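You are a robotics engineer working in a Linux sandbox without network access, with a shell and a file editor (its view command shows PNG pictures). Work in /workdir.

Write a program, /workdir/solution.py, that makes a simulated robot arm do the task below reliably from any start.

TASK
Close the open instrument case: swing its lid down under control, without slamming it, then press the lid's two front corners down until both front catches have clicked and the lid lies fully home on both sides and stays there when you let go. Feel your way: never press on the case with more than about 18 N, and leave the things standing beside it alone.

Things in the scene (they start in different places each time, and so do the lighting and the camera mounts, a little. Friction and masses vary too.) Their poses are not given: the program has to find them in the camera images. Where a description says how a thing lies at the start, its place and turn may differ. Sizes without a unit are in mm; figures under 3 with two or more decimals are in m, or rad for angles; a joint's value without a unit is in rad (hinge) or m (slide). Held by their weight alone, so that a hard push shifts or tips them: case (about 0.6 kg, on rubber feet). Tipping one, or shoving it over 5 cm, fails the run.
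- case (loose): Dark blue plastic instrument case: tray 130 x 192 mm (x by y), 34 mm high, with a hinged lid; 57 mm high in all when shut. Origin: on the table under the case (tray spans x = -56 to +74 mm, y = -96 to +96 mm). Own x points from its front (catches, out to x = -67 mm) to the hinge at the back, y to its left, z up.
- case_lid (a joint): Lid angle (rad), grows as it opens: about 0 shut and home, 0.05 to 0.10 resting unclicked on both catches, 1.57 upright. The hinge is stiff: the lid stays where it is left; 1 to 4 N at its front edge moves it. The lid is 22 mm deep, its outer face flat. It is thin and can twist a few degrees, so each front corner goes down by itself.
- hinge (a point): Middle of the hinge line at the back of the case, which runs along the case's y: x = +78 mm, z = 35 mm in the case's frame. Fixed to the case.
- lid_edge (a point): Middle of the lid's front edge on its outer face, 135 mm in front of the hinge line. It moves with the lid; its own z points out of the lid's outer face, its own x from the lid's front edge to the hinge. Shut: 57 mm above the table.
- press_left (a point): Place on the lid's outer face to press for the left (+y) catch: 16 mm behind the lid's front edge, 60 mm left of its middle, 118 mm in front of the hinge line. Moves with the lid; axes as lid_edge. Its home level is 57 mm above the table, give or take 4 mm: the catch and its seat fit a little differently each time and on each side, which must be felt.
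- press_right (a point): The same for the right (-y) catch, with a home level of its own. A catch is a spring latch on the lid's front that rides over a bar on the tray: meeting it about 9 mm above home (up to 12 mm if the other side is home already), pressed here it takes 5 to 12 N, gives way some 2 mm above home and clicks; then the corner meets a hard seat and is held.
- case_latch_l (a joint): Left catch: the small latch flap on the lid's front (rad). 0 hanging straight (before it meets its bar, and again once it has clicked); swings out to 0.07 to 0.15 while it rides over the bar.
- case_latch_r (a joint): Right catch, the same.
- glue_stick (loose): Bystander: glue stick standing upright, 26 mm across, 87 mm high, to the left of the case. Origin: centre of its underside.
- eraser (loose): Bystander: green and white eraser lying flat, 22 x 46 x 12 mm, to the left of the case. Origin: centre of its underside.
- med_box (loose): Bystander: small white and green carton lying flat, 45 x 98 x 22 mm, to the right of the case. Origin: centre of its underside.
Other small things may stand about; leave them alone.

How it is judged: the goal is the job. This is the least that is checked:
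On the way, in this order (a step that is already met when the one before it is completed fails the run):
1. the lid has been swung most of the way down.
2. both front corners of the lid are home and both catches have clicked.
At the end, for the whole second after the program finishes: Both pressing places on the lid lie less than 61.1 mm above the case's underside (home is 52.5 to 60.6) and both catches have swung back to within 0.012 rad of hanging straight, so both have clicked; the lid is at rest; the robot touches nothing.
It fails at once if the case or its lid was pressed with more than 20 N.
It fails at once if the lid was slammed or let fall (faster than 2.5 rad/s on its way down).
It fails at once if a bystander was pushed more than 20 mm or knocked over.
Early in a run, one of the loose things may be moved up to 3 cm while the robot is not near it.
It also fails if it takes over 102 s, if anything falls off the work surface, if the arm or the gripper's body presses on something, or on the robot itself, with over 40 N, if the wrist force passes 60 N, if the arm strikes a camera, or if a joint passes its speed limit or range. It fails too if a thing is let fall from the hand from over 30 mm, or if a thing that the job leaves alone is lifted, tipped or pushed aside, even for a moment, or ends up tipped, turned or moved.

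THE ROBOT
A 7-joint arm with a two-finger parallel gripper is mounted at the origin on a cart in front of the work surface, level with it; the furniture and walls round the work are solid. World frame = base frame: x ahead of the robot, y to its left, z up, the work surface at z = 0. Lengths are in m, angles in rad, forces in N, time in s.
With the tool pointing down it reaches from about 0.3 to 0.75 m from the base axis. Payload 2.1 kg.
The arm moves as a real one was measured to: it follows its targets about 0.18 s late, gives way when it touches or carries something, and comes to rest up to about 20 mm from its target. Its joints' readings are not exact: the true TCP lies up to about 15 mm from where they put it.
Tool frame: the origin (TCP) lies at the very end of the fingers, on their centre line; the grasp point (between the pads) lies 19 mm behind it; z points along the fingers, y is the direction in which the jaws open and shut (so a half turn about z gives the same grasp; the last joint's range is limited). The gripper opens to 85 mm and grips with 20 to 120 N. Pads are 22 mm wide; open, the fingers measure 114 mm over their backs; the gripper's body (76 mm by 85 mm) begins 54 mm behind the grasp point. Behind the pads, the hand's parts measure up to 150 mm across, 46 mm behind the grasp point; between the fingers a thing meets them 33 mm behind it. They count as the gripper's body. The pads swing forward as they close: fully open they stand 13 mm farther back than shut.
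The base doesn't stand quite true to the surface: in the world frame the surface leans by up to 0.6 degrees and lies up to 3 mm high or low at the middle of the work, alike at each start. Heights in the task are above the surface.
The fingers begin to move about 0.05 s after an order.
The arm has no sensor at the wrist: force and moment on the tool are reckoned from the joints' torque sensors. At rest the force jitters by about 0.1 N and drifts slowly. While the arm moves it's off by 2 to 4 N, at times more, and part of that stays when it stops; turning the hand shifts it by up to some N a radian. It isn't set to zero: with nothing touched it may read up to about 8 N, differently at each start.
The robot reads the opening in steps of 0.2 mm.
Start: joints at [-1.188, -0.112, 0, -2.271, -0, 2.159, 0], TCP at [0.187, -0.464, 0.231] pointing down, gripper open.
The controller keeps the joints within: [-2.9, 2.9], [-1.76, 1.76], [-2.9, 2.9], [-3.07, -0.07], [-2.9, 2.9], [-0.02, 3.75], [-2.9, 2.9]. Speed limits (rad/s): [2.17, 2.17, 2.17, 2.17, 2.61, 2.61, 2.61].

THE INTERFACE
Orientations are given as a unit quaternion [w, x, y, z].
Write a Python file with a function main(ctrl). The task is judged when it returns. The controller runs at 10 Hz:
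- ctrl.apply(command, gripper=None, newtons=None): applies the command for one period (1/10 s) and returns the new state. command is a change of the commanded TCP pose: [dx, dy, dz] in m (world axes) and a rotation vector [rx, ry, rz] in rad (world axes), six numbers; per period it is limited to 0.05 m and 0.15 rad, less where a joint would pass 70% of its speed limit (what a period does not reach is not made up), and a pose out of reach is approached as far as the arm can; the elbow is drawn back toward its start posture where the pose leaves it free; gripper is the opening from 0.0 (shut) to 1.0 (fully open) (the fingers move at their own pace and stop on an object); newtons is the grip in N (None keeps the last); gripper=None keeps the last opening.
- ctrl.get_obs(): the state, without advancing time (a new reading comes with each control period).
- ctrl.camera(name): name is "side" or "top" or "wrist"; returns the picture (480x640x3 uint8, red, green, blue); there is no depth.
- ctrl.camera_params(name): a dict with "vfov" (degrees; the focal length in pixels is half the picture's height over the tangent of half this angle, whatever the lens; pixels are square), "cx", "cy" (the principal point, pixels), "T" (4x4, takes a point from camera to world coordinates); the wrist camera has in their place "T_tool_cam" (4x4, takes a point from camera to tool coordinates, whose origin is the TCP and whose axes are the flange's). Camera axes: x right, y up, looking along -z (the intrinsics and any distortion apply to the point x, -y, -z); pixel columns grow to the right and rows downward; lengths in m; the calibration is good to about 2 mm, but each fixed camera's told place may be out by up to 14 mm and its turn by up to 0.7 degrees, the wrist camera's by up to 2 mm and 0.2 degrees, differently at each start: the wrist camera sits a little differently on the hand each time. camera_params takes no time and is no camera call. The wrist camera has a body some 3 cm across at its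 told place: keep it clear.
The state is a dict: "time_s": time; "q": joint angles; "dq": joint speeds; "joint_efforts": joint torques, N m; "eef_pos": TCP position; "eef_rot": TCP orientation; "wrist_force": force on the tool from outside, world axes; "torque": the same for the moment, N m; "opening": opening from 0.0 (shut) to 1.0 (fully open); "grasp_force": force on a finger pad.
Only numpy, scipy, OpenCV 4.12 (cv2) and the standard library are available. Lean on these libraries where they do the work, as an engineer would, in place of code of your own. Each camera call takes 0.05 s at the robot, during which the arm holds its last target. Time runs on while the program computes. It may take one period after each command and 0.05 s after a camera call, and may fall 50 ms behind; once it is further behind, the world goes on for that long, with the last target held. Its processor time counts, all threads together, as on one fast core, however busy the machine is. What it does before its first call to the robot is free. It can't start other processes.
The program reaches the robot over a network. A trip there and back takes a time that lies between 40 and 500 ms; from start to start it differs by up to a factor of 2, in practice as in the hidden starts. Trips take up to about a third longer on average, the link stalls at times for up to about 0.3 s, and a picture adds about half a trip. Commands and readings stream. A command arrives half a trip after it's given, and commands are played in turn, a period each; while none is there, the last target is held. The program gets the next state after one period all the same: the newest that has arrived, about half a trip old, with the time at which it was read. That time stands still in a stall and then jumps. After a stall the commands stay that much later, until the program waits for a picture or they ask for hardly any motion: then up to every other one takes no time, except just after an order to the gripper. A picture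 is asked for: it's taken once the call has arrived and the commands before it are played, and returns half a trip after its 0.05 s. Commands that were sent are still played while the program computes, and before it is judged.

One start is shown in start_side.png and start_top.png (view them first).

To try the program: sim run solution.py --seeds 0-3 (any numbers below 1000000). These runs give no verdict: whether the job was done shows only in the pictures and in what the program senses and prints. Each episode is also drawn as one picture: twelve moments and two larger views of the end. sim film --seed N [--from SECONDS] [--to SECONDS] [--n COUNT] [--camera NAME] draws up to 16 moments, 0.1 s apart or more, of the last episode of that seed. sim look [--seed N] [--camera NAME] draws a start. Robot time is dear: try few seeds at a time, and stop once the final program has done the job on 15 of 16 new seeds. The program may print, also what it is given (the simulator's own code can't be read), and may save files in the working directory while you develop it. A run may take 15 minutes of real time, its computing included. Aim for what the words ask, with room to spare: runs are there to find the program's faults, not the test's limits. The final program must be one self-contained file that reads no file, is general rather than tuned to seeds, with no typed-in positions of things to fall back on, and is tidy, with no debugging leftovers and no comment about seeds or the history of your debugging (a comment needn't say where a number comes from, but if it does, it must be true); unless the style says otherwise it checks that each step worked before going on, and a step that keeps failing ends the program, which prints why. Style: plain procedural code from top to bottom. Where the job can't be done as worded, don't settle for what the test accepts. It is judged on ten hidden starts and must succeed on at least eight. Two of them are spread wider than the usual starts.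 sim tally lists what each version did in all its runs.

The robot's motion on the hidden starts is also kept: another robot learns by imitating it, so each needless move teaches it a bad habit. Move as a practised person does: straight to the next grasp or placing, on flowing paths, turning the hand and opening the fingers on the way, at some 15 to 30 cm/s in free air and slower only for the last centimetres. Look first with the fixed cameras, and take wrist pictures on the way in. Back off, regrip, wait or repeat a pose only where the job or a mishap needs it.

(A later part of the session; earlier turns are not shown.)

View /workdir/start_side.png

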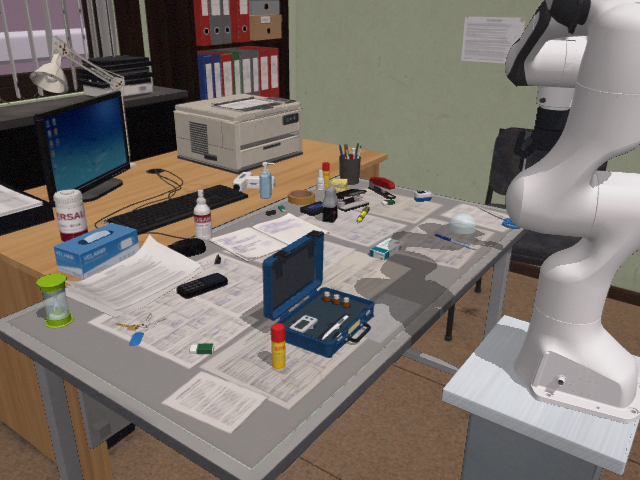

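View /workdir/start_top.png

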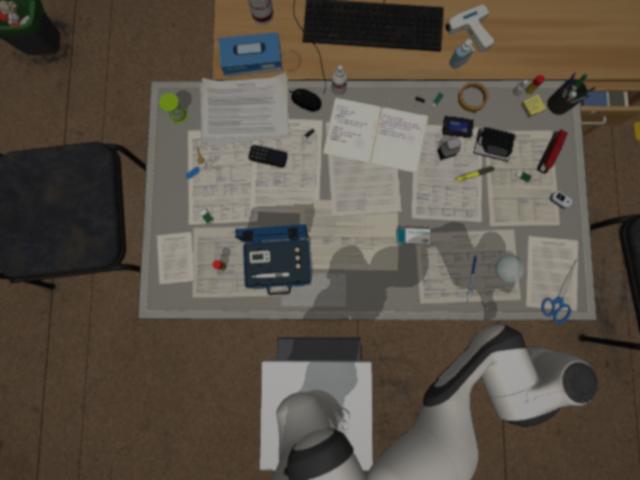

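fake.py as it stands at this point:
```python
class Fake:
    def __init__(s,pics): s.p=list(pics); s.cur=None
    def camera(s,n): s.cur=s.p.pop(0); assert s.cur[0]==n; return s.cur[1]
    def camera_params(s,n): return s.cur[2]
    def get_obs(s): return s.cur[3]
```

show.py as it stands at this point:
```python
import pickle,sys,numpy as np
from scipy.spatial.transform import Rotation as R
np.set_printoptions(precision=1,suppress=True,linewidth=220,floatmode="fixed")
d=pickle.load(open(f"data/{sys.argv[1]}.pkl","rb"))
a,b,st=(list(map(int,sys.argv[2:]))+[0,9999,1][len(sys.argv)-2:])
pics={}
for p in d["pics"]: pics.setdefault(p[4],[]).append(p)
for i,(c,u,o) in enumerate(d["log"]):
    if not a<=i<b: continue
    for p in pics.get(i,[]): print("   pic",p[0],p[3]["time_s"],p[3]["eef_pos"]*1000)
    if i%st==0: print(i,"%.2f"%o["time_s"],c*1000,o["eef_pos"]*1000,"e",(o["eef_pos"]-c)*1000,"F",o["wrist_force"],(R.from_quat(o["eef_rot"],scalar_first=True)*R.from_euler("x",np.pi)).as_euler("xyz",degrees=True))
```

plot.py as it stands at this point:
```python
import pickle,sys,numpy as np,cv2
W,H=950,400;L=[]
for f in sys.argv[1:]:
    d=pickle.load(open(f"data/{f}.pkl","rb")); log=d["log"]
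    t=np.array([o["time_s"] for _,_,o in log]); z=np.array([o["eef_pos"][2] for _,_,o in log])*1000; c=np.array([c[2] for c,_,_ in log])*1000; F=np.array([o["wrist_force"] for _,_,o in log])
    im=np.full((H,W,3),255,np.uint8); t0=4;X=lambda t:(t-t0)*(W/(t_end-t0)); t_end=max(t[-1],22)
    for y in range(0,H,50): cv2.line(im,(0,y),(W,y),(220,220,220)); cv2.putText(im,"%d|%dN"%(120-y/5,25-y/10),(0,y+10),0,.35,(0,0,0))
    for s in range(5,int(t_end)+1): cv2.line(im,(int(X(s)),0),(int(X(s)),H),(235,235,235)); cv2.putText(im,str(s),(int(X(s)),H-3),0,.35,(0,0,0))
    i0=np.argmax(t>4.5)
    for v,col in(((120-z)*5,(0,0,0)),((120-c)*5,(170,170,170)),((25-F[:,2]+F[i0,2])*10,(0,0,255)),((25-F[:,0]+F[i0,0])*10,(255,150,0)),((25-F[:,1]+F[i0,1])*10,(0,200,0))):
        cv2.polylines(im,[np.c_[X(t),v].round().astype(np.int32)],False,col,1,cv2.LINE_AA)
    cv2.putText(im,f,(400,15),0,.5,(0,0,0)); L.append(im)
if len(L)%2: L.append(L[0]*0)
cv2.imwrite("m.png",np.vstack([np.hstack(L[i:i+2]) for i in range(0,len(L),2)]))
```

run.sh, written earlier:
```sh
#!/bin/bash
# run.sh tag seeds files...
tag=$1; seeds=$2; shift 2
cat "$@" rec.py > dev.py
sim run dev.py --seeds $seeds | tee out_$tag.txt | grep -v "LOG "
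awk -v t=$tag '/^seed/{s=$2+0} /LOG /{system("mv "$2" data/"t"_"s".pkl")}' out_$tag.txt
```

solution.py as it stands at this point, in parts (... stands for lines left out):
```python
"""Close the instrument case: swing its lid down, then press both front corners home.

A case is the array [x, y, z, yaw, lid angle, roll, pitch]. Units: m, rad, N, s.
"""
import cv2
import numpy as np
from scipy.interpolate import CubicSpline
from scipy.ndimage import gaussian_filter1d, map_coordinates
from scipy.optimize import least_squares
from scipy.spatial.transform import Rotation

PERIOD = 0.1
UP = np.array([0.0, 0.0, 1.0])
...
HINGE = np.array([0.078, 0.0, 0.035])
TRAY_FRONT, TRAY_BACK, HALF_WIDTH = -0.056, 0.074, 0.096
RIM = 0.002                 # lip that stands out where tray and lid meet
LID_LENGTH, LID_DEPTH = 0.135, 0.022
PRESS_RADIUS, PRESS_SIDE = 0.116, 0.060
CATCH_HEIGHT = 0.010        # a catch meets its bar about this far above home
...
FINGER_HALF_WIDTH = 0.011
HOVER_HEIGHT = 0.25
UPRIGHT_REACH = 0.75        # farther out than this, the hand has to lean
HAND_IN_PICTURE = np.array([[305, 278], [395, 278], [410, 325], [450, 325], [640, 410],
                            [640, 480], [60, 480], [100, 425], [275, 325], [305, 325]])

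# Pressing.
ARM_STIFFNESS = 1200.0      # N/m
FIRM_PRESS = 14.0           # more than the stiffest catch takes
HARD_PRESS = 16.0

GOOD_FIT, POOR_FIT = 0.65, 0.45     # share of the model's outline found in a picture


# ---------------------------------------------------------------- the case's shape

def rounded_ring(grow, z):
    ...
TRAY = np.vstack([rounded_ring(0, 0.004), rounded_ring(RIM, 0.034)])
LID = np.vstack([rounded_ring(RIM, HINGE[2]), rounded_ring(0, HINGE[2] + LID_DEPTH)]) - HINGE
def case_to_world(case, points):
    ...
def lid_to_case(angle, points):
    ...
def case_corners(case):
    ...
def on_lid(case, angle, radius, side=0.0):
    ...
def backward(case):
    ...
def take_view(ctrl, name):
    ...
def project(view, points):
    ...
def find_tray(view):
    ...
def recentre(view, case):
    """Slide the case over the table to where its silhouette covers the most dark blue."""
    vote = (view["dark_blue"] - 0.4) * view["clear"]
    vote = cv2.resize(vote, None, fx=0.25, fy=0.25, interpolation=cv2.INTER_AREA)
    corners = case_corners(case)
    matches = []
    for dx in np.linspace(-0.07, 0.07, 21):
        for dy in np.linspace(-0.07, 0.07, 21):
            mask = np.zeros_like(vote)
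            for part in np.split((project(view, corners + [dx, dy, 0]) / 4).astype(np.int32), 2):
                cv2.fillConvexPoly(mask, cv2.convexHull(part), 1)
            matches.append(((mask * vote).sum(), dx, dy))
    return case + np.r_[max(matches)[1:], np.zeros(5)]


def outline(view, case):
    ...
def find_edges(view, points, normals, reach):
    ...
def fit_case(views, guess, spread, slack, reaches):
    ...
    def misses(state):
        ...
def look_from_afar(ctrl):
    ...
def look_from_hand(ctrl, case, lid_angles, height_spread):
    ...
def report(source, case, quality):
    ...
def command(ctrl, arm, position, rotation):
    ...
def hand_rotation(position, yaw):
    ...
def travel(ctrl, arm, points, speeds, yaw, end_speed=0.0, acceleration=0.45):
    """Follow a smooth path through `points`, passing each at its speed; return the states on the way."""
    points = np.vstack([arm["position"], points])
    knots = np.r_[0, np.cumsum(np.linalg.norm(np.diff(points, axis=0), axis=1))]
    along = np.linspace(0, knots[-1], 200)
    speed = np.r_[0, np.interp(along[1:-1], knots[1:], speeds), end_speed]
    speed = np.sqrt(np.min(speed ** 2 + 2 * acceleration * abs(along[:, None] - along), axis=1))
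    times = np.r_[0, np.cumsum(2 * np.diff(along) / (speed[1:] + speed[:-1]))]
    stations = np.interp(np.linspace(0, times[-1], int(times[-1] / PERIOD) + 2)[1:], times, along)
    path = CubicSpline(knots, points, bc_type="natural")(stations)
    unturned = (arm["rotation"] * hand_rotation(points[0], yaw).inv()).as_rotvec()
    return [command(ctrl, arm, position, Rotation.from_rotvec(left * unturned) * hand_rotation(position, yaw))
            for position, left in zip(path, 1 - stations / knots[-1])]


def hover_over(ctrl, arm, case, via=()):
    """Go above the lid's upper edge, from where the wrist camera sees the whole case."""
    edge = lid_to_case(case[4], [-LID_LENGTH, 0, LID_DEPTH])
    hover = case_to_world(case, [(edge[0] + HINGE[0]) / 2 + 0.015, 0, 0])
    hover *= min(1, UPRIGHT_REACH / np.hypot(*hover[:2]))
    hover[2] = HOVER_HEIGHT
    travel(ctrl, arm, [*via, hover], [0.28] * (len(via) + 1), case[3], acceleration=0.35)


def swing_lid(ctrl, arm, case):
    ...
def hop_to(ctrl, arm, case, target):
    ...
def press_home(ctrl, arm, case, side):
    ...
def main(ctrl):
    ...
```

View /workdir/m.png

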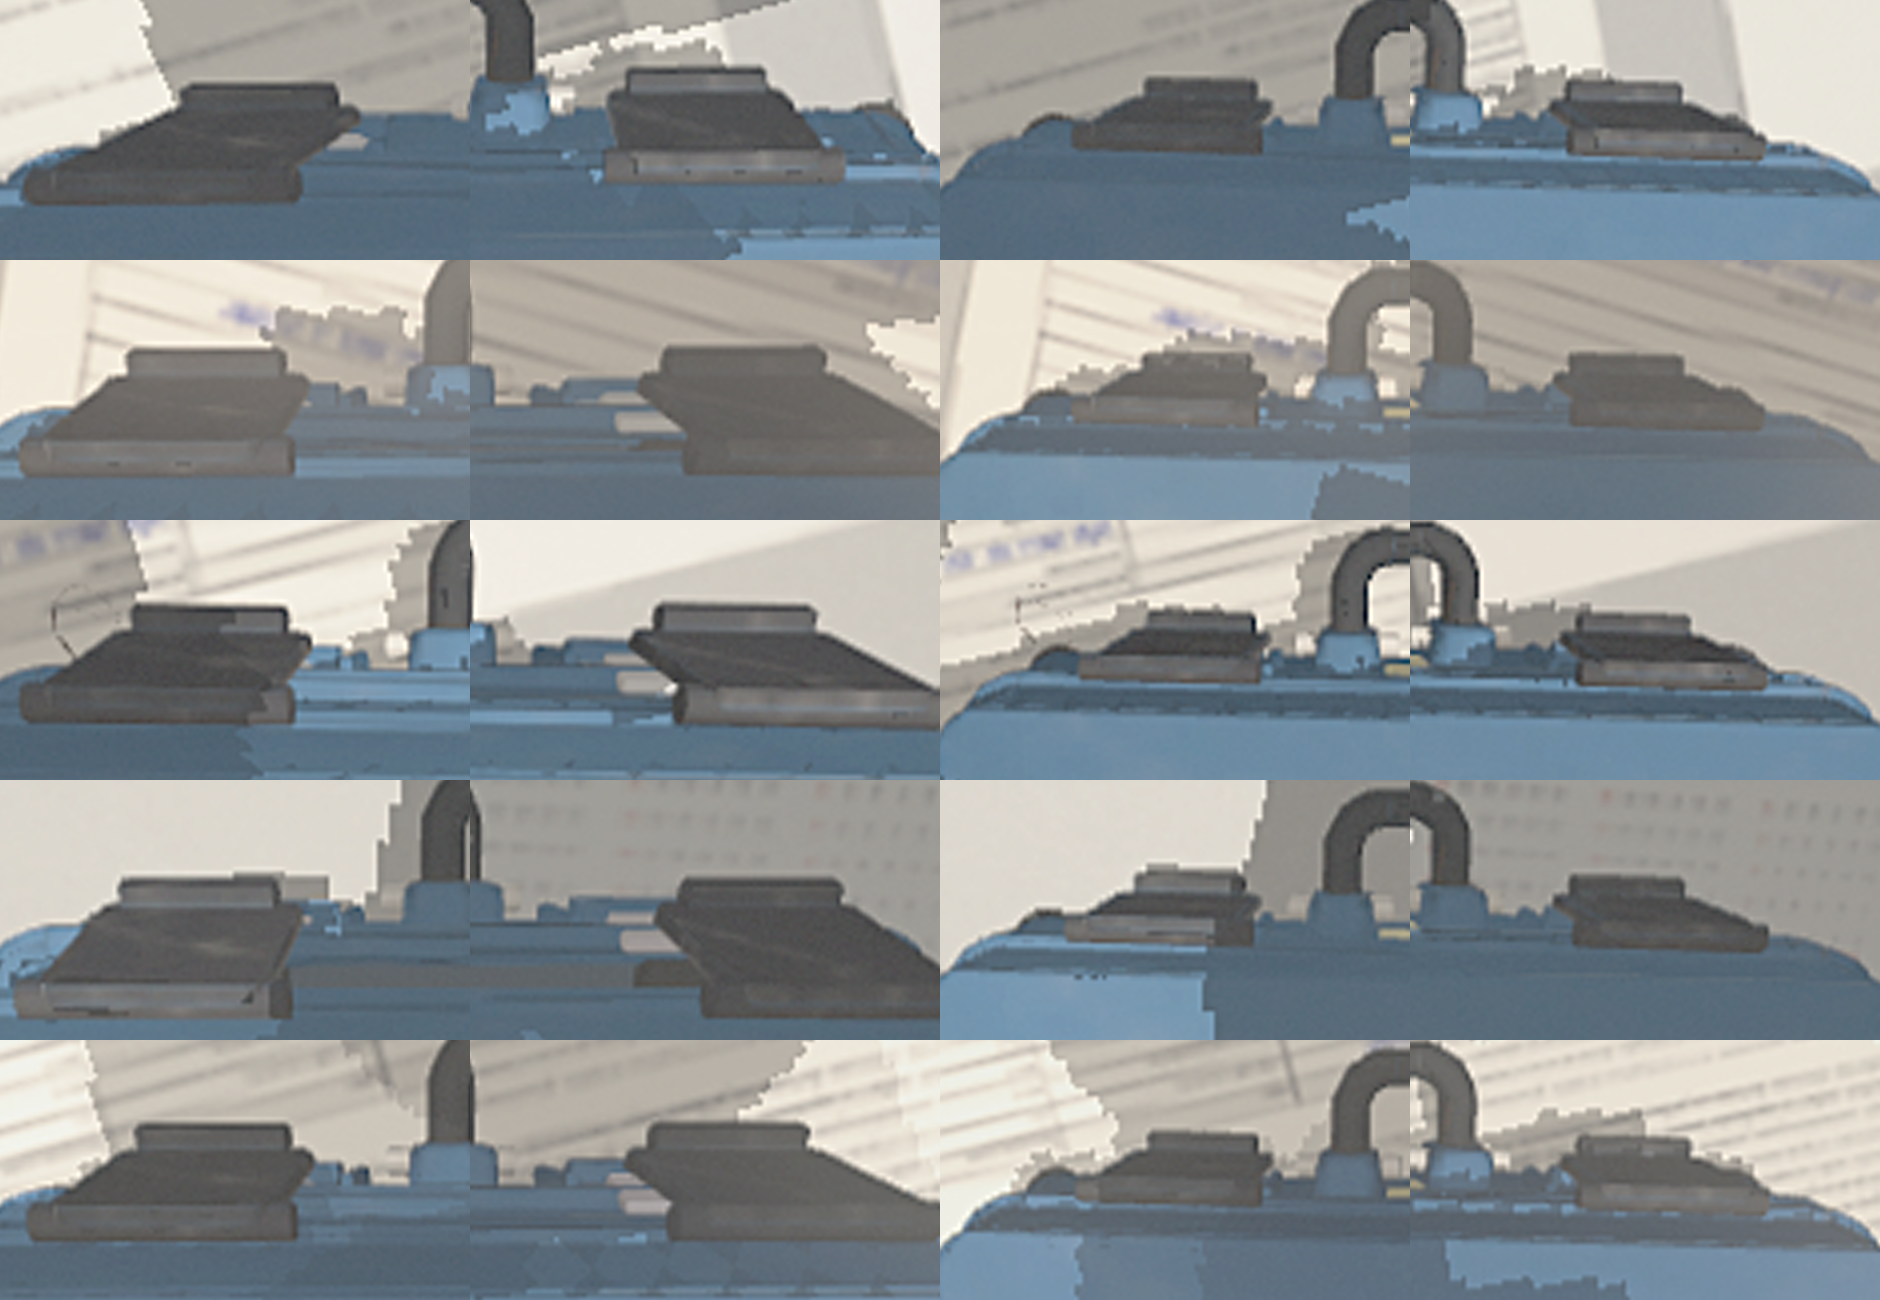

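```bash
cd /workdir; cat > stat.py <<'E'
import pickle,sys,io,contextlib,numpy as np,solution as V
from fake import Fake
from scipy.spatial.transform import Rotation as R
np.set_printoptions(precision=1,suppress=True,linewidth=200,floatmode="fixed")
for f in sys.argv[1:]:
    d=pickle.load(open(f"data/{f}.pkl","rb"));P=d["pics"]; F=Fake(P)
    with contextlib.redirect_stdout(io.StringIO()):
        c=V.look_from_afar(F); a=V.look_from_hand(F,c,[c[4]],.01); c=V.look_from_hand(F,a,[.15],.003)
    log=d["log"]; Rc=R.from_euler("xyz",c[[5,6,3]]).inv()
    p=Rc.apply(np.array([o["eef_pos"] for _,_,o in log])-c[:3])*1000; Fo=Rc.apply(np.array([o["wrist_force"] for _,_,o in log])); i0=P[3][4]
    sw=Fo[P[2][4]:i0]; print(f,"sweep dF",(sw-np.median(sw[:10],0)).max(0),"end",Rc.apply(P[3][3]["eef_pos"]-c[:3])*1000)
    for s in(1,-1):
        idx=[i for i in range(i0,len(p)) if abs(p[i,1]-60*s)<14]
        j=idx[np.argmin(p[idx,2])]; seat=p[j,2]; k=next(i for i in idx if p[i,2]<seat+.7)
        z=np.median(Fo[[i for i in range(max(i0,idx[0]-10),idx[0]+4) if p[i,2]>76]],0); G=Fo-z
        on=[i for i in idx if p[i,2]<seat+.7]
        print("   at",p[j],"catch %.1f"%G[idx[0]:k,2].max(),"pre",G[k-3],"impact",G[k],G[k+1],"max",G[on[np.argmax(G[on,2])]],"ride %.1fs seat %.1fs"%((k-idx[0])/10,len(on)/10))
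E
mv stat.py st.py; python3 st.py b_0 c_1 c_2 c_3 c_4; python3 show.py c_3 22 110
```

```text
b_0 sweep dF [4.1 2.6 4.2] end [-13.7  13.9  75.3]
   at [-38.9  58.3  56.3] catch 9.1 pre [-3.1 -0.8  8.2] impact [-4.1 -0.4 15.2] [-3.6  0.7 11.8] max [-4.1 -0.4 15.2] ride 6.4s seat 2.2s
   at [-37.2 -61.6  49.0] catch 9.8 pre [-4.6 -1.4  9.8] impact [-5.9 -0.7 13.4] [-6.3  0.2 13.0] max [-5.1 -0.3 13.8] ride 8.1s seat 3.6s
c_1 sweep dF [4.4 1.3 4.0] end [-3.8 -1.7 72.4]
   at [-39.6  58.1  58.6] catch 8.4 pre [-2.6 -0.7  7.6] impact [-4.1  1.8 10.3] [-6.0  1.3 11.2] max [-5.4  1.0 14.8] ride 2.1s seat 2.1s
   at [-39.4 -61.7  51.8] catch 9.0 pre [-0.9 -0.2  5.3] impact [-3.4 -2.2 10.5] [-3.0 -1.9 10.9] max [-3.7 -2.6 14.5] ride 2.9s seat 2.0s
c_2 sweep dF [4.5 2.2 4.6] end [-2.7 -0.2 71.0]
   at [-39.1  58.2  59.4] catch 9.0 pre [-0.4  0.1  6.4] impact [-3.8 -0.1 13.2] [-3.0 -0.9  9.7] max [-3.1 -1.4 14.8] ride 2.1s seat 2.5s
   at [-38.9 -61.7  51.9] catch 8.3 pre [-0.3 -0.3  8.3] impact [-3.5 -0.9 11.5] [-2.6 -0.6 10.0] max [-3.5 -1.1 14.5] ride 2.8s seat 2.6s
c_3 sweep dF [3.2 1.0 4.0] end [-7.2 -2.0 76.2]
   at [-40.2  57.5  60.9] catch 8.3 pre [-2.3 -0.7  6.8] impact [-4.7 -0.9 12.3] [-6.4  0.8 12.5] max [-6.0  0.6 15.4] ride 2.1s seat 2.0s
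   at [-43.0 -57.8  54.6] catch 9.1 pre [-3.7  1.4  8.8] impact [-3.5  4.4 15.4] [-4.1  3.2 14.0] max [-3.5  4.4 15.4] ride 2.5s seat 1.2s
c_4 sweep dF [3.2 1.6 4.8] end [-4.1  0.4 71.6]
   at [-38.6  58.3  61.6] catch 10.5 pre [-1.0  1.9 10.2] impact [-5.4  0.1 11.2] [-4.2  0.5 11.5] max [-3.7  1.2 14.9] ride 2.5s seat 1.9s
   at [-39.4 -61.1  53.1] catch 9.5 pre [-1.1 -1.1  9.5] impact [-3.6 -0.4 12.8] [-4.6  0.4 11.0] max [-4.3  0.3 14.9] ride 2.9s seat 1.9s
22 3.53 [ 493.7 -105.3  249.4] [ 412.3 -196.9  239.4] e [-81.4 -91.7 -10.0] F [-0.7 -0.5  0.6] [ -1.0  -0.4 -17.9]
23 3.64 [499.1 -99.0 249.7] [ 427.4 -176.5  242.6] e [-71.7 -77.6  -7.2] F [-1.3  0.5  0.9] [ -1.2  -0.8 -14.3]
24 3.73 [502.2 -95.4 249.9] [ 438.3 -162.7  244.2] e [-63.9 -67.3  -5.7] F [0.3 2.1 0.3] [ -1.2  -0.9 -11.6]
25 3.80 [503.5 -93.9 250.0] [ 448.4 -150.4  245.2] e [-55.1 -56.6  -4.8] F [-0.8  1.1 -0.4] [-1.1 -1.0 -9.2]
   pic wrist 4.5083 [500.8 -89.7 245.7]
26 4.80 [505.6 -94.4 248.9] [500.9 -91.0 245.9] e [-4.7  3.4 -3.1] F [-2.1  1.0  0.6] [ 0.3 -1.0  1.8]
27 4.88 [511.9 -95.7 245.8] [500.9 -91.0 245.9] e [-11.0   4.7   0.1] F [-2.3  1.2  1.0] [ 0.3 -1.0  1.8]
28 4.97 [522.3 -98.0 240.3] [500.9 -91.0 245.9] e [-21.4   7.0   5.6] F [-2.2  1.4  0.8] [ 0.3 -1.0  1.8]
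29 5.08 [ 535.7 -100.8  231.8] [500.9 -91.0 245.9] e [-34.9   9.8  14.0] F [-2.0  1.1  0.6] [ 0.4 -1.0  1.8]
30 5.15 [ 549.7 -103.3  218.9] [500.9 -91.0 245.9] e [-48.9  12.3  27.0] F [-2.2  1.3  0.5] [ 0.3 -1.0  1.8]
31 5.25 [ 559.3 -104.2  201.9] [501.2 -91.2 245.9] e [-58.1  13.1  44.0] F [-2.3  2.1  0.1] [ 0.3 -1.0  1.9]
32 5.41 [ 561.1 -104.1  185.6] [504.5 -92.0 244.7] e [-56.7  12.1  59.1] F [-1.4 -0.4  0.3] [ 0.3 -0.9  2.2]
33 5.51 [ 556.2 -104.5  173.8] [508.8 -93.2 242.4] e [-47.4  11.4  68.6] F [-1.0  0.8 -0.7] [ 0.3 -0.7  2.5]
34 5.60 [ 548.1 -105.3  166.7] [514.8 -94.8 238.9] e [-33.3  10.5  72.2] F [-1.1 -0.2 -0.1] [ 0.3 -0.4  2.8]
35 5.68 [ 539.6 -106.0  163.5] [523.1 -96.9 233.5] e [-16.5   9.1  70.0] F [-1.9 -0.5  1.3] [ 0.4 -0.3  3.2]
36 5.78 [ 531.8 -106.6  162.0] [535.2 -99.5 222.3] e [ 3.4  7.1 60.3] F [-0.0 -0.0  0.9] [ 0.5 -0.4  3.7]
37 5.89 [ 525.1 -107.1  160.7] [ 546.2 -101.3  203.9] e [21.1  5.8 43.2] F [-0.4  1.5  1.7] [ 0.7 -0.3  4.1]
38 6.01 [ 519.1 -107.6  158.9] [ 551.1 -101.9  181.9] e [32.0  5.6 23.0] F [-0.9  1.4  0.0] [1.1 0.0 4.3]
39 6.10 [ 512.5 -108.1  156.0] [ 551.4 -102.4  169.1] e [38.9  5.6 13.1] F [ 0.6  0.3 -0.6] [1.4 0.3 4.2]
40 6.20 [ 505.2 -108.7  152.0] [ 547.7 -103.6  160.7] e [42.5  5.0  8.7] F [-0.0 -0.9  0.2] [1.4 0.6 4.0]
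41 6.30 [ 497.4 -109.3  147.1] [ 542.6 -104.9  156.0] e [45.2  4.4  8.8] F [ 1.2 -0.5  0.8] [1.4 0.7 3.8]
42 6.40 [ 489.5 -110.0  141.5] [ 536.7 -106.1  153.6] e [47.2  3.8 12.1] F [-0.8  0.4  0.0] [1.2 0.8 3.6]
43 6.51 [ 482.0 -110.6  135.0] [ 530.1 -107.2  152.7] e [48.1  3.4 17.7] F [-0.1  0.5  1.4] [1.0 0.9 3.5]
44 6.61 [ 475.1 -111.2  127.8] [ 523.8 -108.0  151.8] e [48.7  3.2 24.0] F [0.8 1.5 1.1] [0.7 0.9 3.3]
45 6.68 [ 468.8 -111.8  120.0] [ 518.8 -108.6  150.4] e [50.0  3.2 30.3] F [0.3 0.2 1.5] [0.6 0.9 3.2]
46 6.78 [ 463.3 -112.3  111.8] [ 514.0 -108.9  148.8] e [50.7  3.3 37.0] F [0.6 1.0 2.8] [0.3 0.6 3.1]
47 6.91 [ 458.7 -112.7  103.6] [ 506.1 -109.3  145.7] e [47.4  3.3 42.1] F [0.6 1.7 3.6] [0.1 0.4 3.2]
48 6.97 [ 455.3 -113.0   95.9] [ 501.6 -109.8  143.2] e [46.4  3.2 47.2] F [-0.3  1.8  3.4] [-0.0  0.4  3.3]
49 7.08 [ 453.0 -113.3   89.3] [ 492.7 -111.0  136.7] e [39.8  2.2 47.4] F [-0.8  0.3  4.6] [-0.1  0.5  3.3]
50 7.17 [ 451.4 -113.4   84.2] [ 484.5 -112.1  129.4] e [33.1  1.3 45.1] F [-0.1  0.9  3.7] [-0.1  0.6  3.4]
51 7.28 [ 450.3 -113.5   80.3] [ 476.2 -113.0  120.5] e [25.8  0.5 40.2] F [-1.2  0.1  3.5] [-0.1  0.7  3.4]
52 7.38 [ 449.8 -113.6   78.3] [ 468.9 -113.5  112.3] e [19.1  0.1 34.0] F [-1.7  0.7  3.4] [-0.1  0.7  3.5]
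   pic wrist 8.0667 [ 449.5 -113.8   80.8]
53 8.37 [ 449.9 -113.9   80.6] [ 449.4 -113.8   80.7] e [-0.5  0.1  0.0] F [-0.8 -0.2  1.7] [-0.0  0.4  3.5]
54 8.47 [ 450.2 -114.5   87.6] [ 449.4 -113.8   80.7] e [-0.8  0.7 -7.0] F [-0.7 -0.2  1.6] [-0.0  0.4  3.5]
55 8.49 [ 449.0 -112.2   97.9] [ 449.4 -113.8   80.6] e [  0.4  -1.6 -17.2] F [-0.8 -0.1  1.4] [-0.0  0.5  3.5]
56 8.59 [ 443.0 -101.2  107.5] [ 449.4 -113.8   80.6] e [  6.3 -12.6 -26.9] F [-0.6 -0.1  1.3] [-0.0  0.5  3.5]
57 8.74 [434.5 -85.5 111.3] [ 449.4 -113.8   80.6] e [ 14.8 -28.3 -30.6] F [-0.7  0.3  1.4] [-0.0  0.5  3.5]
58 8.84 [427.2 -71.9 108.9] [ 449.4 -113.8   80.6] e [ 22.2 -42.0 -28.3] F [-0.7  0.4  1.3] [-0.0  0.5  3.5]
59 8.96 [422.0 -62.3 102.4] [ 449.5 -113.9   80.9] e [ 27.5 -51.6 -21.5] F [-0.8  0.3 -0.1] [-0.0  0.4  3.5]
60 9.05 [419.3 -57.4  93.8] [ 450.4 -114.0   83.0] e [ 31.1 -56.7 -10.8] F [-1.5  0.2 -2.0] [-0.1  0.2  3.6]
61 9.15 [418.2 -55.4  85.9] [ 450.5 -111.3   89.0] e [ 32.3 -56.0   3.1] F [-1.7 -1.9 -0.9] [-0.2  0.2  3.8]
62 9.25 [417.8 -54.5  79.5] [ 448.5 -102.6   96.8] e [ 30.7 -48.1  17.3] F [ 0.0 -1.6  0.5] [-0.1  0.2  4.4]
63 9.38 [417.5 -54.0  74.6] [441.5 -85.2 102.3] e [ 24.0 -31.3  27.7] F [-0.4 -0.2 -0.1] [-0.0  0.0  4.9]
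64 9.47 [417.3 -53.7  71.0] [432.2 -71.4 100.8] e [ 14.8 -17.7  29.8] F [-0.3  0.1  1.1] [0.0 0.5 5.0]
65 9.57 [417.3 -53.7  71.0] [425.2 -62.9  95.9] e [ 7.9 -9.2 24.9] F [ 0.2  0.6 -0.2] [0.0 0.7 5.0]
66 9.64 [417.3 -53.7  71.0] [421.1 -59.3  91.1] e [ 3.7 -5.6 20.2] F [-0.6  1.6 -1.1] [0.0 0.7 5.0]
67 9.74 [417.3 -53.7  71.0] [417.1 -57.9  86.1] e [-0.2 -4.2 15.1] F [-0.7 -0.7  0.9] [-0.0  0.6  4.9]
68 9.84 [417.3 -53.7  71.0] [416.1 -57.5  82.0] e [-1.3 -3.8 11.0] F [-1.2  0.7  0.8] [-0.0  0.4  4.7]
69 9.97 [417.1 -53.7  70.0] [415.0 -57.0  77.2] e [-2.1 -3.3  7.2] F [-1.8 -1.0  2.5] [0.1 0.4 4.6]
70 10.03 [416.8 -53.7  68.0] [414.8 -56.9  75.4] e [-2.0 -3.2  7.4] F [-1.1  0.4  2.8] [0.1 0.5 4.6]
71 10.11 [416.4 -53.7  66.0] [414.5 -57.1  74.4] e [-1.9 -3.4  8.4] F [-2.7  1.2  5.0] [0.1 0.5 4.5]
72 10.22 [416.0 -53.8  64.0] [414.5 -57.0  74.5] e [-1.5 -3.3 10.5] F [-2.6 -0.2  5.2] [0.1 0.5 4.5]
73 10.34 [415.7 -53.8  62.5] [414.5 -57.0  74.5] e [-1.2 -3.3 12.0] F [-2.8 -0.4  4.9] [0.1 0.5 4.5]
74 10.43 [415.6 -53.8  61.9] [414.5 -57.0  74.5] e [-1.1 -3.2 12.6] F [-3.0  0.1  4.8] [0.1 0.5 4.5]
75 10.53 [415.5 -53.8  61.3] [414.5 -57.0  74.5] e [-1.0 -3.2 13.2] F [-3.0  0.1  5.0] [0.2 0.5 4.5]
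76 10.63 [415.4 -53.8  60.7] [414.5 -57.0  74.4] e [-0.9 -3.2 13.7] F [-3.4  0.2  6.1] [0.1 0.5 4.5]
77 10.76 [415.2 -53.8  60.0] [414.4 -56.9  73.6] e [-0.9 -3.1 13.7] F [-2.7 -0.3  6.0] [0.1 0.4 4.4]
78 10.83 [415.1 -53.8  59.2] [414.2 -56.9  72.9] e [-0.9 -3.1 13.7] F [-3.1  0.3  6.5] [0.1 0.3 4.4]
79 10.96 [415.0 -53.8  58.5] [413.9 -56.9  71.7] e [-1.0 -3.0 13.2] F [-2.9  0.6  5.9] [0.1 0.2 4.4]
80 11.06 [414.7 -53.8  57.3] [413.8 -56.8  70.9] e [-0.9 -3.0 13.6] F [-3.2 -0.2  8.0] [0.1 0.2 4.4]
81 11.15 [414.6 -53.8  56.5] [413.7 -56.8  70.4] e [-0.9 -3.0 13.9] F [-2.7 -0.7  8.2] [0.2 0.2 4.4]
82 11.25 [414.5 -53.9  56.0] [413.6 -56.8  69.9] e [-0.9 -3.0 13.9] F [-3.6 -0.3  8.1] [0.2 0.2 4.4]
83 11.32 [414.4 -53.9  55.5] [413.5 -56.8  69.4] e [-0.9 -2.9 14.0] F [-2.9 -0.7  6.7] [0.2 0.2 4.4]
84 11.43 [414.3 -53.9  55.0] [413.4 -56.8  68.9] e [-0.9 -2.9 13.8] F [-3.7 -0.2  7.5] [0.2 0.2 4.4]
85 11.47 [414.2 -53.9  54.5] [413.3 -56.8  68.6] e [-0.9 -2.9 14.1] F [-3.1 -0.0  4.7] [0.2 0.2 4.4]
86 11.68 [414.2 -53.9  54.2] [413.0 -56.4  65.2] e [-1.1 -2.6 11.0] F [-5.3 -0.9 12.2] [0.2 0.2 4.4]
87 11.74 [413.8 -53.9  52.2] [413.1 -56.6  65.2] e [-0.7 -2.7 13.0] F [-7.1  0.7 12.4] [0.2 0.2 4.4]
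88 11.82 [413.5 -53.9  50.8] [413.1 -56.5  65.2] e [-0.4 -2.6 14.4] F [-6.9  0.1 12.5] [0.2 0.2 4.4]
89 11.89 [413.5 -53.9  50.8] [413.1 -56.5  65.2] e [-0.4 -2.6 14.4] F [-6.9  0.2 12.2] [0.2 0.2 4.4]
90 12.03 [413.5 -53.9  50.5] [413.1 -56.5  65.1] e [-0.4 -2.6 14.6] F [-6.8  0.2 12.5] [0.2 0.2 4.3]
91 12.18 [413.4 -53.9  50.2] [413.1 -56.5  65.1] e [-0.3 -2.6 15.0] F [-6.1  0.4 12.8] [0.2 0.2 4.3]
92 12.28 [413.3 -53.9  49.9] [413.0 -56.5  65.1] e [-0.3 -2.6 15.2] F [-5.8  0.3 12.8] [0.2 0.2 4.3]
93 12.38 [413.3 -53.9  49.7] [413.0 -56.5  65.1] e [-0.3 -2.6 15.4] F [-6.1  0.1 13.3] [0.2 0.2 4.3]
94 12.47 [413.3 -53.9  49.4] [413.0 -56.5  65.1] e [-0.2 -2.6 15.6] F [-6.1  0.1 13.5] [0.2 0.2 4.3]
95 12.57 [413.2 -53.9  49.3] [413.0 -56.5  65.1] e [-0.2 -2.6 15.8] F [-5.9  0.4 13.8] [0.2 0.2 4.3]
96 12.68 [413.2 -53.9  49.1] [413.0 -56.5  65.0] e [-0.2 -2.6 15.9] F [-6.1  0.1 13.8] [0.2 0.2 4.3]
97 12.73 [413.2 -53.9  48.9] [413.0 -56.5  65.0] e [-0.1 -2.6 16.1] F [-6.5  0.0 14.2] [0.2 0.2 4.3]
98 12.83 [413.1 -53.4  51.3] [413.0 -56.5  65.0] e [-0.1 -3.0 13.7] F [-6.6  0.1 14.7] [0.2 0.1 4.3]
99 12.96 [413.0 -52.1  58.4] [413.0 -56.5  65.0] e [ 0.0 -4.4  6.6] F [-6.6  0.3 14.8] [0.2 0.1 4.3]
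100 13.07 [412.8 -50.6  69.6] [413.0 -56.5  65.0] e [ 0.2 -5.8 -4.7] F [-6.9  0.7 14.8] [0.2 0.1 4.3]
101 13.18 [413.0 -52.1  82.6] [413.0 -56.5  65.0] e [  0.0  -4.3 -17.7] F [-6.7  0.5 15.3] [0.2 0.1 4.3]
102 13.26 [413.8 -60.4  92.1] [413.0 -56.5  65.0] e [ -0.8   4.0 -27.1] F [-7.0  0.3 15.1] [0.2 0.1 4.3]
103 13.36 [415.2 -75.3  98.1] [413.0 -56.4  65.0] e [ -2.2  18.9 -33.1] F [-6.9  0.3 15.2] [0.2 0.1 4.3]
104 13.43 [416.9 -93.3 102.0] [413.0 -56.4  65.0] e [ -3.8  36.9 -37.0] F [-7.1 -0.0 14.9] [0.2 0.1 4.3]
105 13.56 [ 418.5 -110.4  104.3] [413.2 -56.4  65.5] e [ -5.3  54.0 -38.8] F [-5.5 -0.4  6.5] [0.2 0.1 4.3]
106 13.68 [ 420.0 -125.7  104.6] [413.6 -56.0  66.9] e [ -6.3  69.7 -37.8] F [-0.4  0.6 -0.4] [ 0.2 -0.0  4.4]
107 13.78 [ 421.2 -139.0  102.7] [413.5 -56.0  70.8] e [ -7.8  83.1 -31.9] F [-1.8  0.5  0.5] [0.1 0.0 4.4]
108 13.88 [ 422.3 -150.2   98.5] [413.8 -60.3  78.3] e [ -8.5  89.9 -20.2] F [-0.6  1.6 -1.2] [ 0.1 -0.0  3.8]
109 13.95 [ 423.1 -159.2   92.1] [414.9 -67.0  84.9] e [-8.2 92.2 -7.2] F [-0.7  1.8 -0.2] [ 0.1 -0.2  3.2]
```

```bash
cd /workdir; python3 - <<'E'
s=open('solution.py').read()
s=s[:s.index("def hover_over")]
s=s.replace("import CubicSpline","import PchipInterpolator").replace('CubicSpline(knots, points, bc_type="natural")','PchipInterpolator(knots, points)')
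s=s.replace('''FIRM_PRESS = 14.0           # more than the stiffest catch takes
HARD_PRESS = 16.0
''','''FIRM_PRESS = 13.5           # more than the stiffest catch takes
HARD_PRESS = 15.5
SHORTEST_RIDE = 0.007       # least way from meeting a catch to its seat
HOME_PLAY = 0.004           # a seat lies within this of the nominal home level
HEIGHT_ERROR = 0.005        # allowance for the case's height as seen
LID_DOWN = 0.3              # below this angle the corners can be pressed
''')
s=s.replace('''    for dx in np.linspace(-0.07, 0.07, 21):
        for dy in np.linspace(-0.07, 0.07, 21):''','''    for dx in np.linspace(-0.08, 0.08, 21):
        for dy in np.linspace(-0.08, 0.08, 21):''')
s+='''def settle(ctrl, arm):
    """Let the arm catch up with its target."""
    for _ in range(2):
        command(ctrl, arm, arm["position"], arm["rotation"])


def lift_off(ctrl, arm, case):
    """Raise the fingers clear of the lid."""
    clear = np.r_[arm["position"][:2], ctrl.get_obs()["eef_pos"][2] + 0.07]
    travel(ctrl, arm, [clear], [0.18], case[3])
    settle(ctrl, arm)


# ---------------------------------------------------------------- the job

def hover_over(ctrl, arm, case):
    """Go above the lid's upper edge, from where the wrist camera sees the whole case."""
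    edge = lid_to_case(case[4], [-LID_LENGTH, 0, LID_DEPTH])
    hover = case_to_world(case, [(edge[0] + HINGE[0]) / 2 + 0.015, 0, 0])
    hover *= min(1, UPRIGHT_REACH / np.hypot(*hover[:2]))
    hover[2] = HOVER_HEIGHT
    points = [hover]
    if arm["position"][2] < HOVER_HEIGHT - 0.04:
        points.insert(0, np.r_[arm["position"][:2], HOVER_HEIGHT - 0.02])
    if np.linalg.norm(hover - arm["position"]) > 0.001:
        travel(ctrl, arm, points, [0.28] * len(points), case[3], acceleration=0.35)
        settle(ctrl, arm)


def swing_lid(ctrl, arm, case):
    """Dip the fingertips behind the lid and lead it round its hinge down to the catches.

    The dip leaves room for the case to have been shifted since the last picture. The arc
    tightens as it goes, so that the fingers' friction holds the case down on its feet.
    """
    angles = np.r_[case[4] + np.array([0.33, 0.36, 0.23]), np.linspace(case[4], 0.11, 7)]
    radii = np.r_[0.162, 0.135, 0.120, np.linspace(0.117, 0.105, 7)]
    speeds = [0.2, 0.13, 0.1, 0.06, 0.09, 0.1, 0.1, 0.1, 0.08, 0.03]
    points = [on_lid(case, a, r) + FINGER_HALF_WIDTH * backward(case) for a, r in zip(angles, radii)]
    travel(ctrl, arm, points, speeds, case[3])


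def hop_to(ctrl, arm, case, target, level):
    """Arch over `level` and come down on `target`, still moving; return the states on the way."""
    here, above = (np.r_[point[:2], level + 0.026] for point in (arm["position"], target))
    points, speeds = [0.12 * here + 0.88 * above - 0.006 * UP, target], [0.12, 0.03]
    if arm["position"][2] < level + 0.01:
        points = [here - 0.012 * UP, 0.75 * here + 0.25 * above + 0.002 * UP] + points
        speeds = [0.15, 0.17] + speeds
    return travel(ctrl, arm, points, speeds, case[3], end_speed=0.02)


def press_corner(ctrl, arm, case, side):
    """Press one front corner over its catch; return whether it was felt to reach its seat.

    The arm is a spring, so the target is kept a bounded `lead` below the fingers: that bounds
    the force however late the readings come. The lead grows only while the corner stands still.
    """
    home = on_lid(case, 0.0, PRESS_RADIUS, side)[2]
    catch = on_lid(case, CATCH_HEIGHT / PRESS_RADIUS, PRESS_RADIUS, side)
    level = max(catch[2], on_lid(case, case[4], PRESS_RADIUS, side)[2])
    states = hop_to(ctrl, arm, case, catch, level)
    downward = -UP - 0.3 * backward(case)       # the corner swings forward as it sinks
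    lead = 0.012
    for _ in range(150):
        times, heights, forces = np.array([[s["time_s"], s["eef_pos"][2], s["wrist_force"][2]] for s in states]).T
        in_air = heights >= min(level + 0.005, heights.max())
        forces -= np.median(forces[in_air])
        height, force = heights[-1], forces[-1]
        if height < home - HOME_PLAY - 2 * HEIGHT_ERROR:
            print("the fingers went below the lid without finding a seat")
            return False

        on_corner = (np.arange(len(states)) > np.flatnonzero(in_air)[-1]) & (forces > 3)
        ride = heights[on_corner].max(initial=height) - height
        catch_force = forces[on_corner & (heights > height + 0.001)].max(initial=0)
        rode_home = ride > SHORTEST_RIDE and height < home + HOME_PLAY + HEIGHT_ERROR
        # A seat is what holds clearly more than it took to move the catch.
        goal = np.clip(catch_force + 3, FIRM_PRESS, HARD_PRESS) if rode_home else HARD_PRESS

        still = times[-1] > times[-2] and abs(np.interp(times[-1] - 0.2, times, heights) - height) < 0.0003
        if still and force > goal:
            print(f"corner stopped {1000 * (height - home):+.1f} mm from nominal home at {force:.1f} N, "
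                  f"after riding {1000 * ride:.1f} mm at up to {catch_force:.1f} N")
            return rode_home or height < home + HOME_PLAY
        if still:
            lead += min(0.17 * (goal + 1.5 - force) / ARM_STIFFNESS, 0.0006)
        drop = np.clip(arm["position"][2] - (min(height, catch[2] + 0.005) - lead), 0, 0.0015)
        states.append(command(ctrl, arm, arm["position"] + drop * downward, arm["rotation"]))
    print("the corner did not come to a firm stop in time")
    return False


def main(ctrl):
    # Find the case from afar.
    case = look_from_afar(ctrl)
    if case is None:
        print("Stopped: the fixed cameras do not show the case.")
        return
    obs = ctrl.get_obs()
    arm = {"position": np.array(obs["eef_pos"]), "rotation": Rotation.from_quat(obs["eef_rot"], scalar_first=True)}

    # Look closely on the way in, swing the lid down, and see that it is down.
    for _ in range(3):
        hover_over(ctrl, arm, case)
        seen = look_from_hand(ctrl, case, [case[4], 1.7, 1.4, 1.1, 0.8, 0.5, 0.15], 0.01)
        if seen is not None and seen[4] > LID_DOWN:
            case = seen
            swing_lid(ctrl, arm, case)
            seen = look_from_hand(ctrl, case, [0.15, 0.4], 0.003)
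        if seen is not None:
            case = seen
            if case[4] < LID_DOWN:
                break
    else:
        lift_off(ctrl, arm, case)
        print("Stopped: after three tries the wrist camera does not show the lid down.")
        return

    # Press each front corner until its catch has clicked.
    for name, side in (("left", PRESS_SIDE), ("right", -PRESS_SIDE)):
        for tries_left in (1, 0):
            if press_corner(ctrl, arm, case, side):
                break
            lift_off(ctrl, arm, case)
            seen = look_from_hand(ctrl, case, [0.05], 0.003) if tries_left else None
            if seen is None:
                print(f"Stopped: the {name} corner could not be pressed home.")
                return
            case = seen
        case[4] = 0.0

    lift_off(ctrl, arm, case)
    print("Done: both corners were felt to reach their seats.")
'''
open('solution.py','w').write(s)
E
./run.sh d 5,6,8,10,11 solution.py; python3 st.py d_5 d_6 d_8 d_10 d_11; python3 plot.py d_5 d_6 d_8 d_10 d_11
```

View /workdir/m.png

```text
seed 5: ran (22.53 s, 1.21 s of it while the program computed)
  peaks (forces smoothed over 0.04 s; joint_speed as a share of its limit): {'wrist_N': 16.96, 'joint_speed': 0.31}
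  printed:
    fixed cameras: case at [ 0.615 -0.043 -0.001], turn -0.12, lid 1.13, fit 0.93
    wrist camera: case at [ 0.626 -0.058  0.011], turn -0.13, lid 1.10, fit 0.85
    wrist camera: case at [ 0.596 -0.036  0.008], turn -0.12, lid 0.24, fit 0.72
    corner stopped +3.4 mm from nominal home at 14.3 N, after riding 8.8 mm at up to 6.6 N
    corner stopped -3.0 mm from nominal home at 14.2 N, after riding 11.3 mm at up to 7.5 N
    Done: both corners were felt to reach their seats.
seed 6: ran (21.46 s, 0.91 s of it while the program computed)
  peaks (forces smoothed over 0.04 s; joint_speed as a share of its limit): {'wrist_N': 18.24, 'joint_speed': 0.31}
  printed:
    fixed cameras: case at [ 0.429 -0.029  0.   ], turn -0.07, lid 1.59, fit 0.97
    wrist camera: case at [ 0.467 -0.047  0.01 ], turn -0.06, lid 1.58, fit 0.88
    wrist camera: case at [ 0.464 -0.039  0.007], turn -0.07, lid 0.20, fit 0.72
    corner stopped +0.4 mm from nominal home at 13.9 N, after riding 9.9 mm at up to 8.3 N
    corner stopped -4.7 mm from nominal home at 14.6 N, after riding 11.8 mm at up to 9.4 N
    Done: both corners were felt to reach their seats.
seed 8: ran (22.06 s, 0.93 s of it while the program computed)
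  peaks (forces smoothed over 0.04 s; joint_speed as a share of its limit): {'wrist_N': 18.19, 'joint_speed': 0.29}
  printed:
    fixed cameras: case at [0.457 0.035 0.   ], turn 0.18, lid 1.53, fit 0.96
    wrist camera: case at [0.492 0.037 0.009], turn 0.18, lid 1.52, fit 0.87
    wrist camera: case at [0.487 0.044 0.007], turn 0.18, lid 0.19, fit 0.74
    corner stopped +2.6 mm from nominal home at 14.0 N, after riding 9.4 mm at up to 8.5 N
    corner stopped -3.9 mm from nominal home at 13.7 N, after riding 11.8 mm at up to 8.9 N
    Done: both corners were felt to reach their seats.
seed 10: ran (22.79 s, 1.32 s of it while the program computed)
  peaks (forces smoothed over 0.04 s; joint_speed as a share of its limit): {'wrist_N': 17.26, 'joint_speed': 0.22}
  printed:
    fixed cameras: case at [ 0.485  0.069 -0.   ], turn -0.21, lid 1.36, fit 0.94
    wrist camera: case at [0.508 0.02  0.009], turn -0.20, lid 1.33, fit 0.79
    wrist camera: case at [0.504 0.029 0.006], turn -0.20, lid 0.19, fit 0.73
    corner stopped +4.2 mm from nominal home at 13.7 N, after riding 8.8 mm at up to 10.1 N
    corner stopped -4.0 mm from nominal home at 15.0 N, after riding 12.2 mm at up to 11.0 N
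    Done: both corners were felt to reach their seats.
seed 11: ran (21.73 s, 0.61 s of it while the program computed)
  peaks (forces smoothed over 0.04 s; joint_speed as a share of its limit): {'wrist_N': 17.61, 'joint_speed': 0.2}
  printed:
    fixed cameras: case at [ 0.496 -0.003 -0.   ], turn -0.28, lid 1.18, fit 0.99
    wrist camera: case at [0.499 0.009 0.007], turn -0.28, lid 1.15, fit 0.89
    wrist camera: case at [0.495 0.018 0.005], turn -0.28, lid 0.19, fit 0.70
    corner stopped +4.6 mm from nominal home at 13.6 N, after riding 8.1 mm at up to 8.5 N
    corner stopped -1.3 mm from nominal home at 13.9 N, after riding 11.5 mm at up to 8.5 N
    Done: both corners were felt to reach their seats.
seed 5 drawn, picture: /workdir/pics/film_24_5.png
seed 6 drawn, picture: /workdir/pics/film_24_6.png
seed 8 drawn, picture: /workdir/pics/film_24_8.png
seed 10 drawn, picture: /workdir/pics/film_24_10.png
seed 11 drawn, picture: /workdir/pics/film_24_11.png
5 run
d_5 sweep dF [1.9 2.0 6.3] end [ 20.3 -17.7  73.3]
   at [-39.6  56.6  60.2] catch 7.0 pre [-1.5 -1.3  6.1] impact [-4.1 -1.8 10.2] [-3.3 -1.0 10.0] max [-5.5 -1.6 16.8] ride 2.8s seat 1.9s
   at [-40.0 -61.1  53.8] catch 7.5 pre [-0.4  0.2  6.4] impact [-1.6  0.3 12.4] [-2.4  0.6 10.7] max [-2.3  0.2 16.3] ride 2.3s seat 1.7s
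d_6 sweep dF [5.5 1.9 4.7] end [-8.2 -8.0 74.4]
   at [-40.6  57.7  57.3] catch 8.5 pre [ 0.1 -1.1  6.1] impact [-3.3 -0.9 11.8] [-3.9 -1.1 11.1] max [-4.5 -1.4 17.1] ride 2.8s seat 1.7s
   at [-44.9 -57.7  52.3] catch 9.5 pre [-3.4  2.2  7.7] impact [-2.9  0.9  9.1] [-5.6  1.3 14.5] max [-4.7  2.0 16.2] ride 2.0s seat 1.2s
d_8 sweep dF [4.4 2.4 5.0] end [-8.2 -8.0 73.9]
   at [-40.7  57.4  59.5] catch 8.6 pre [-1.8 -0.8  6.5] impact [-6.1  0.1 14.8] [-5.8  0.5 12.4] max [-5.4  0.6 16.0] ride 2.7s seat 1.9s
   at [-45.3 -59.3  52.9] catch 9.0 pre [-3.2  1.0  9.0] impact [-7.0  1.9 13.0] [-6.4  1.8 13.1] max [-7.1  2.0 17.4] ride 2.2s seat 1.3s
d_10 sweep dF [4.2 1.4 5.4] end [-6.7 -7.7 74.5]
   at [-40.4  57.6  61.1] catch 10.2 pre [-2.6 -0.1  8.0] impact [-4.3 -1.2 12.9] [-4.1 -1.5 13.1] max [-4.8 -0.9 14.9] ride 2.9s seat 1.4s
   at [-39.8 -61.1  52.8] catch 11.0 pre [-2.5 -1.4 10.9] impact [-6.2 -2.4 17.4] [-5.3 -2.2 14.7] max [-5.0 -2.1 17.9] ride 3.4s seat 1.1s
d_11 sweep dF [3.3 2.9 4.0] end [-6.6 -7.6 73.9]
   at [-39.9  58.5  61.5] catch 8.6 pre [-0.3 -0.2  8.3] impact [-3.8 -2.5 11.2] [-2.9 -2.2 11.9] max [-4.0 -1.5 15.4] ride 2.4s seat 2.2s
   at [-39.5 -60.7  55.6] catch 8.6 pre [0.3 0.2 4.9] impact [-4.9 -2.1 12.8] [-4.8 -2.0 12.9] max [-4.9 -1.8 16.6] ride 2.9s seat 1.5s
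```

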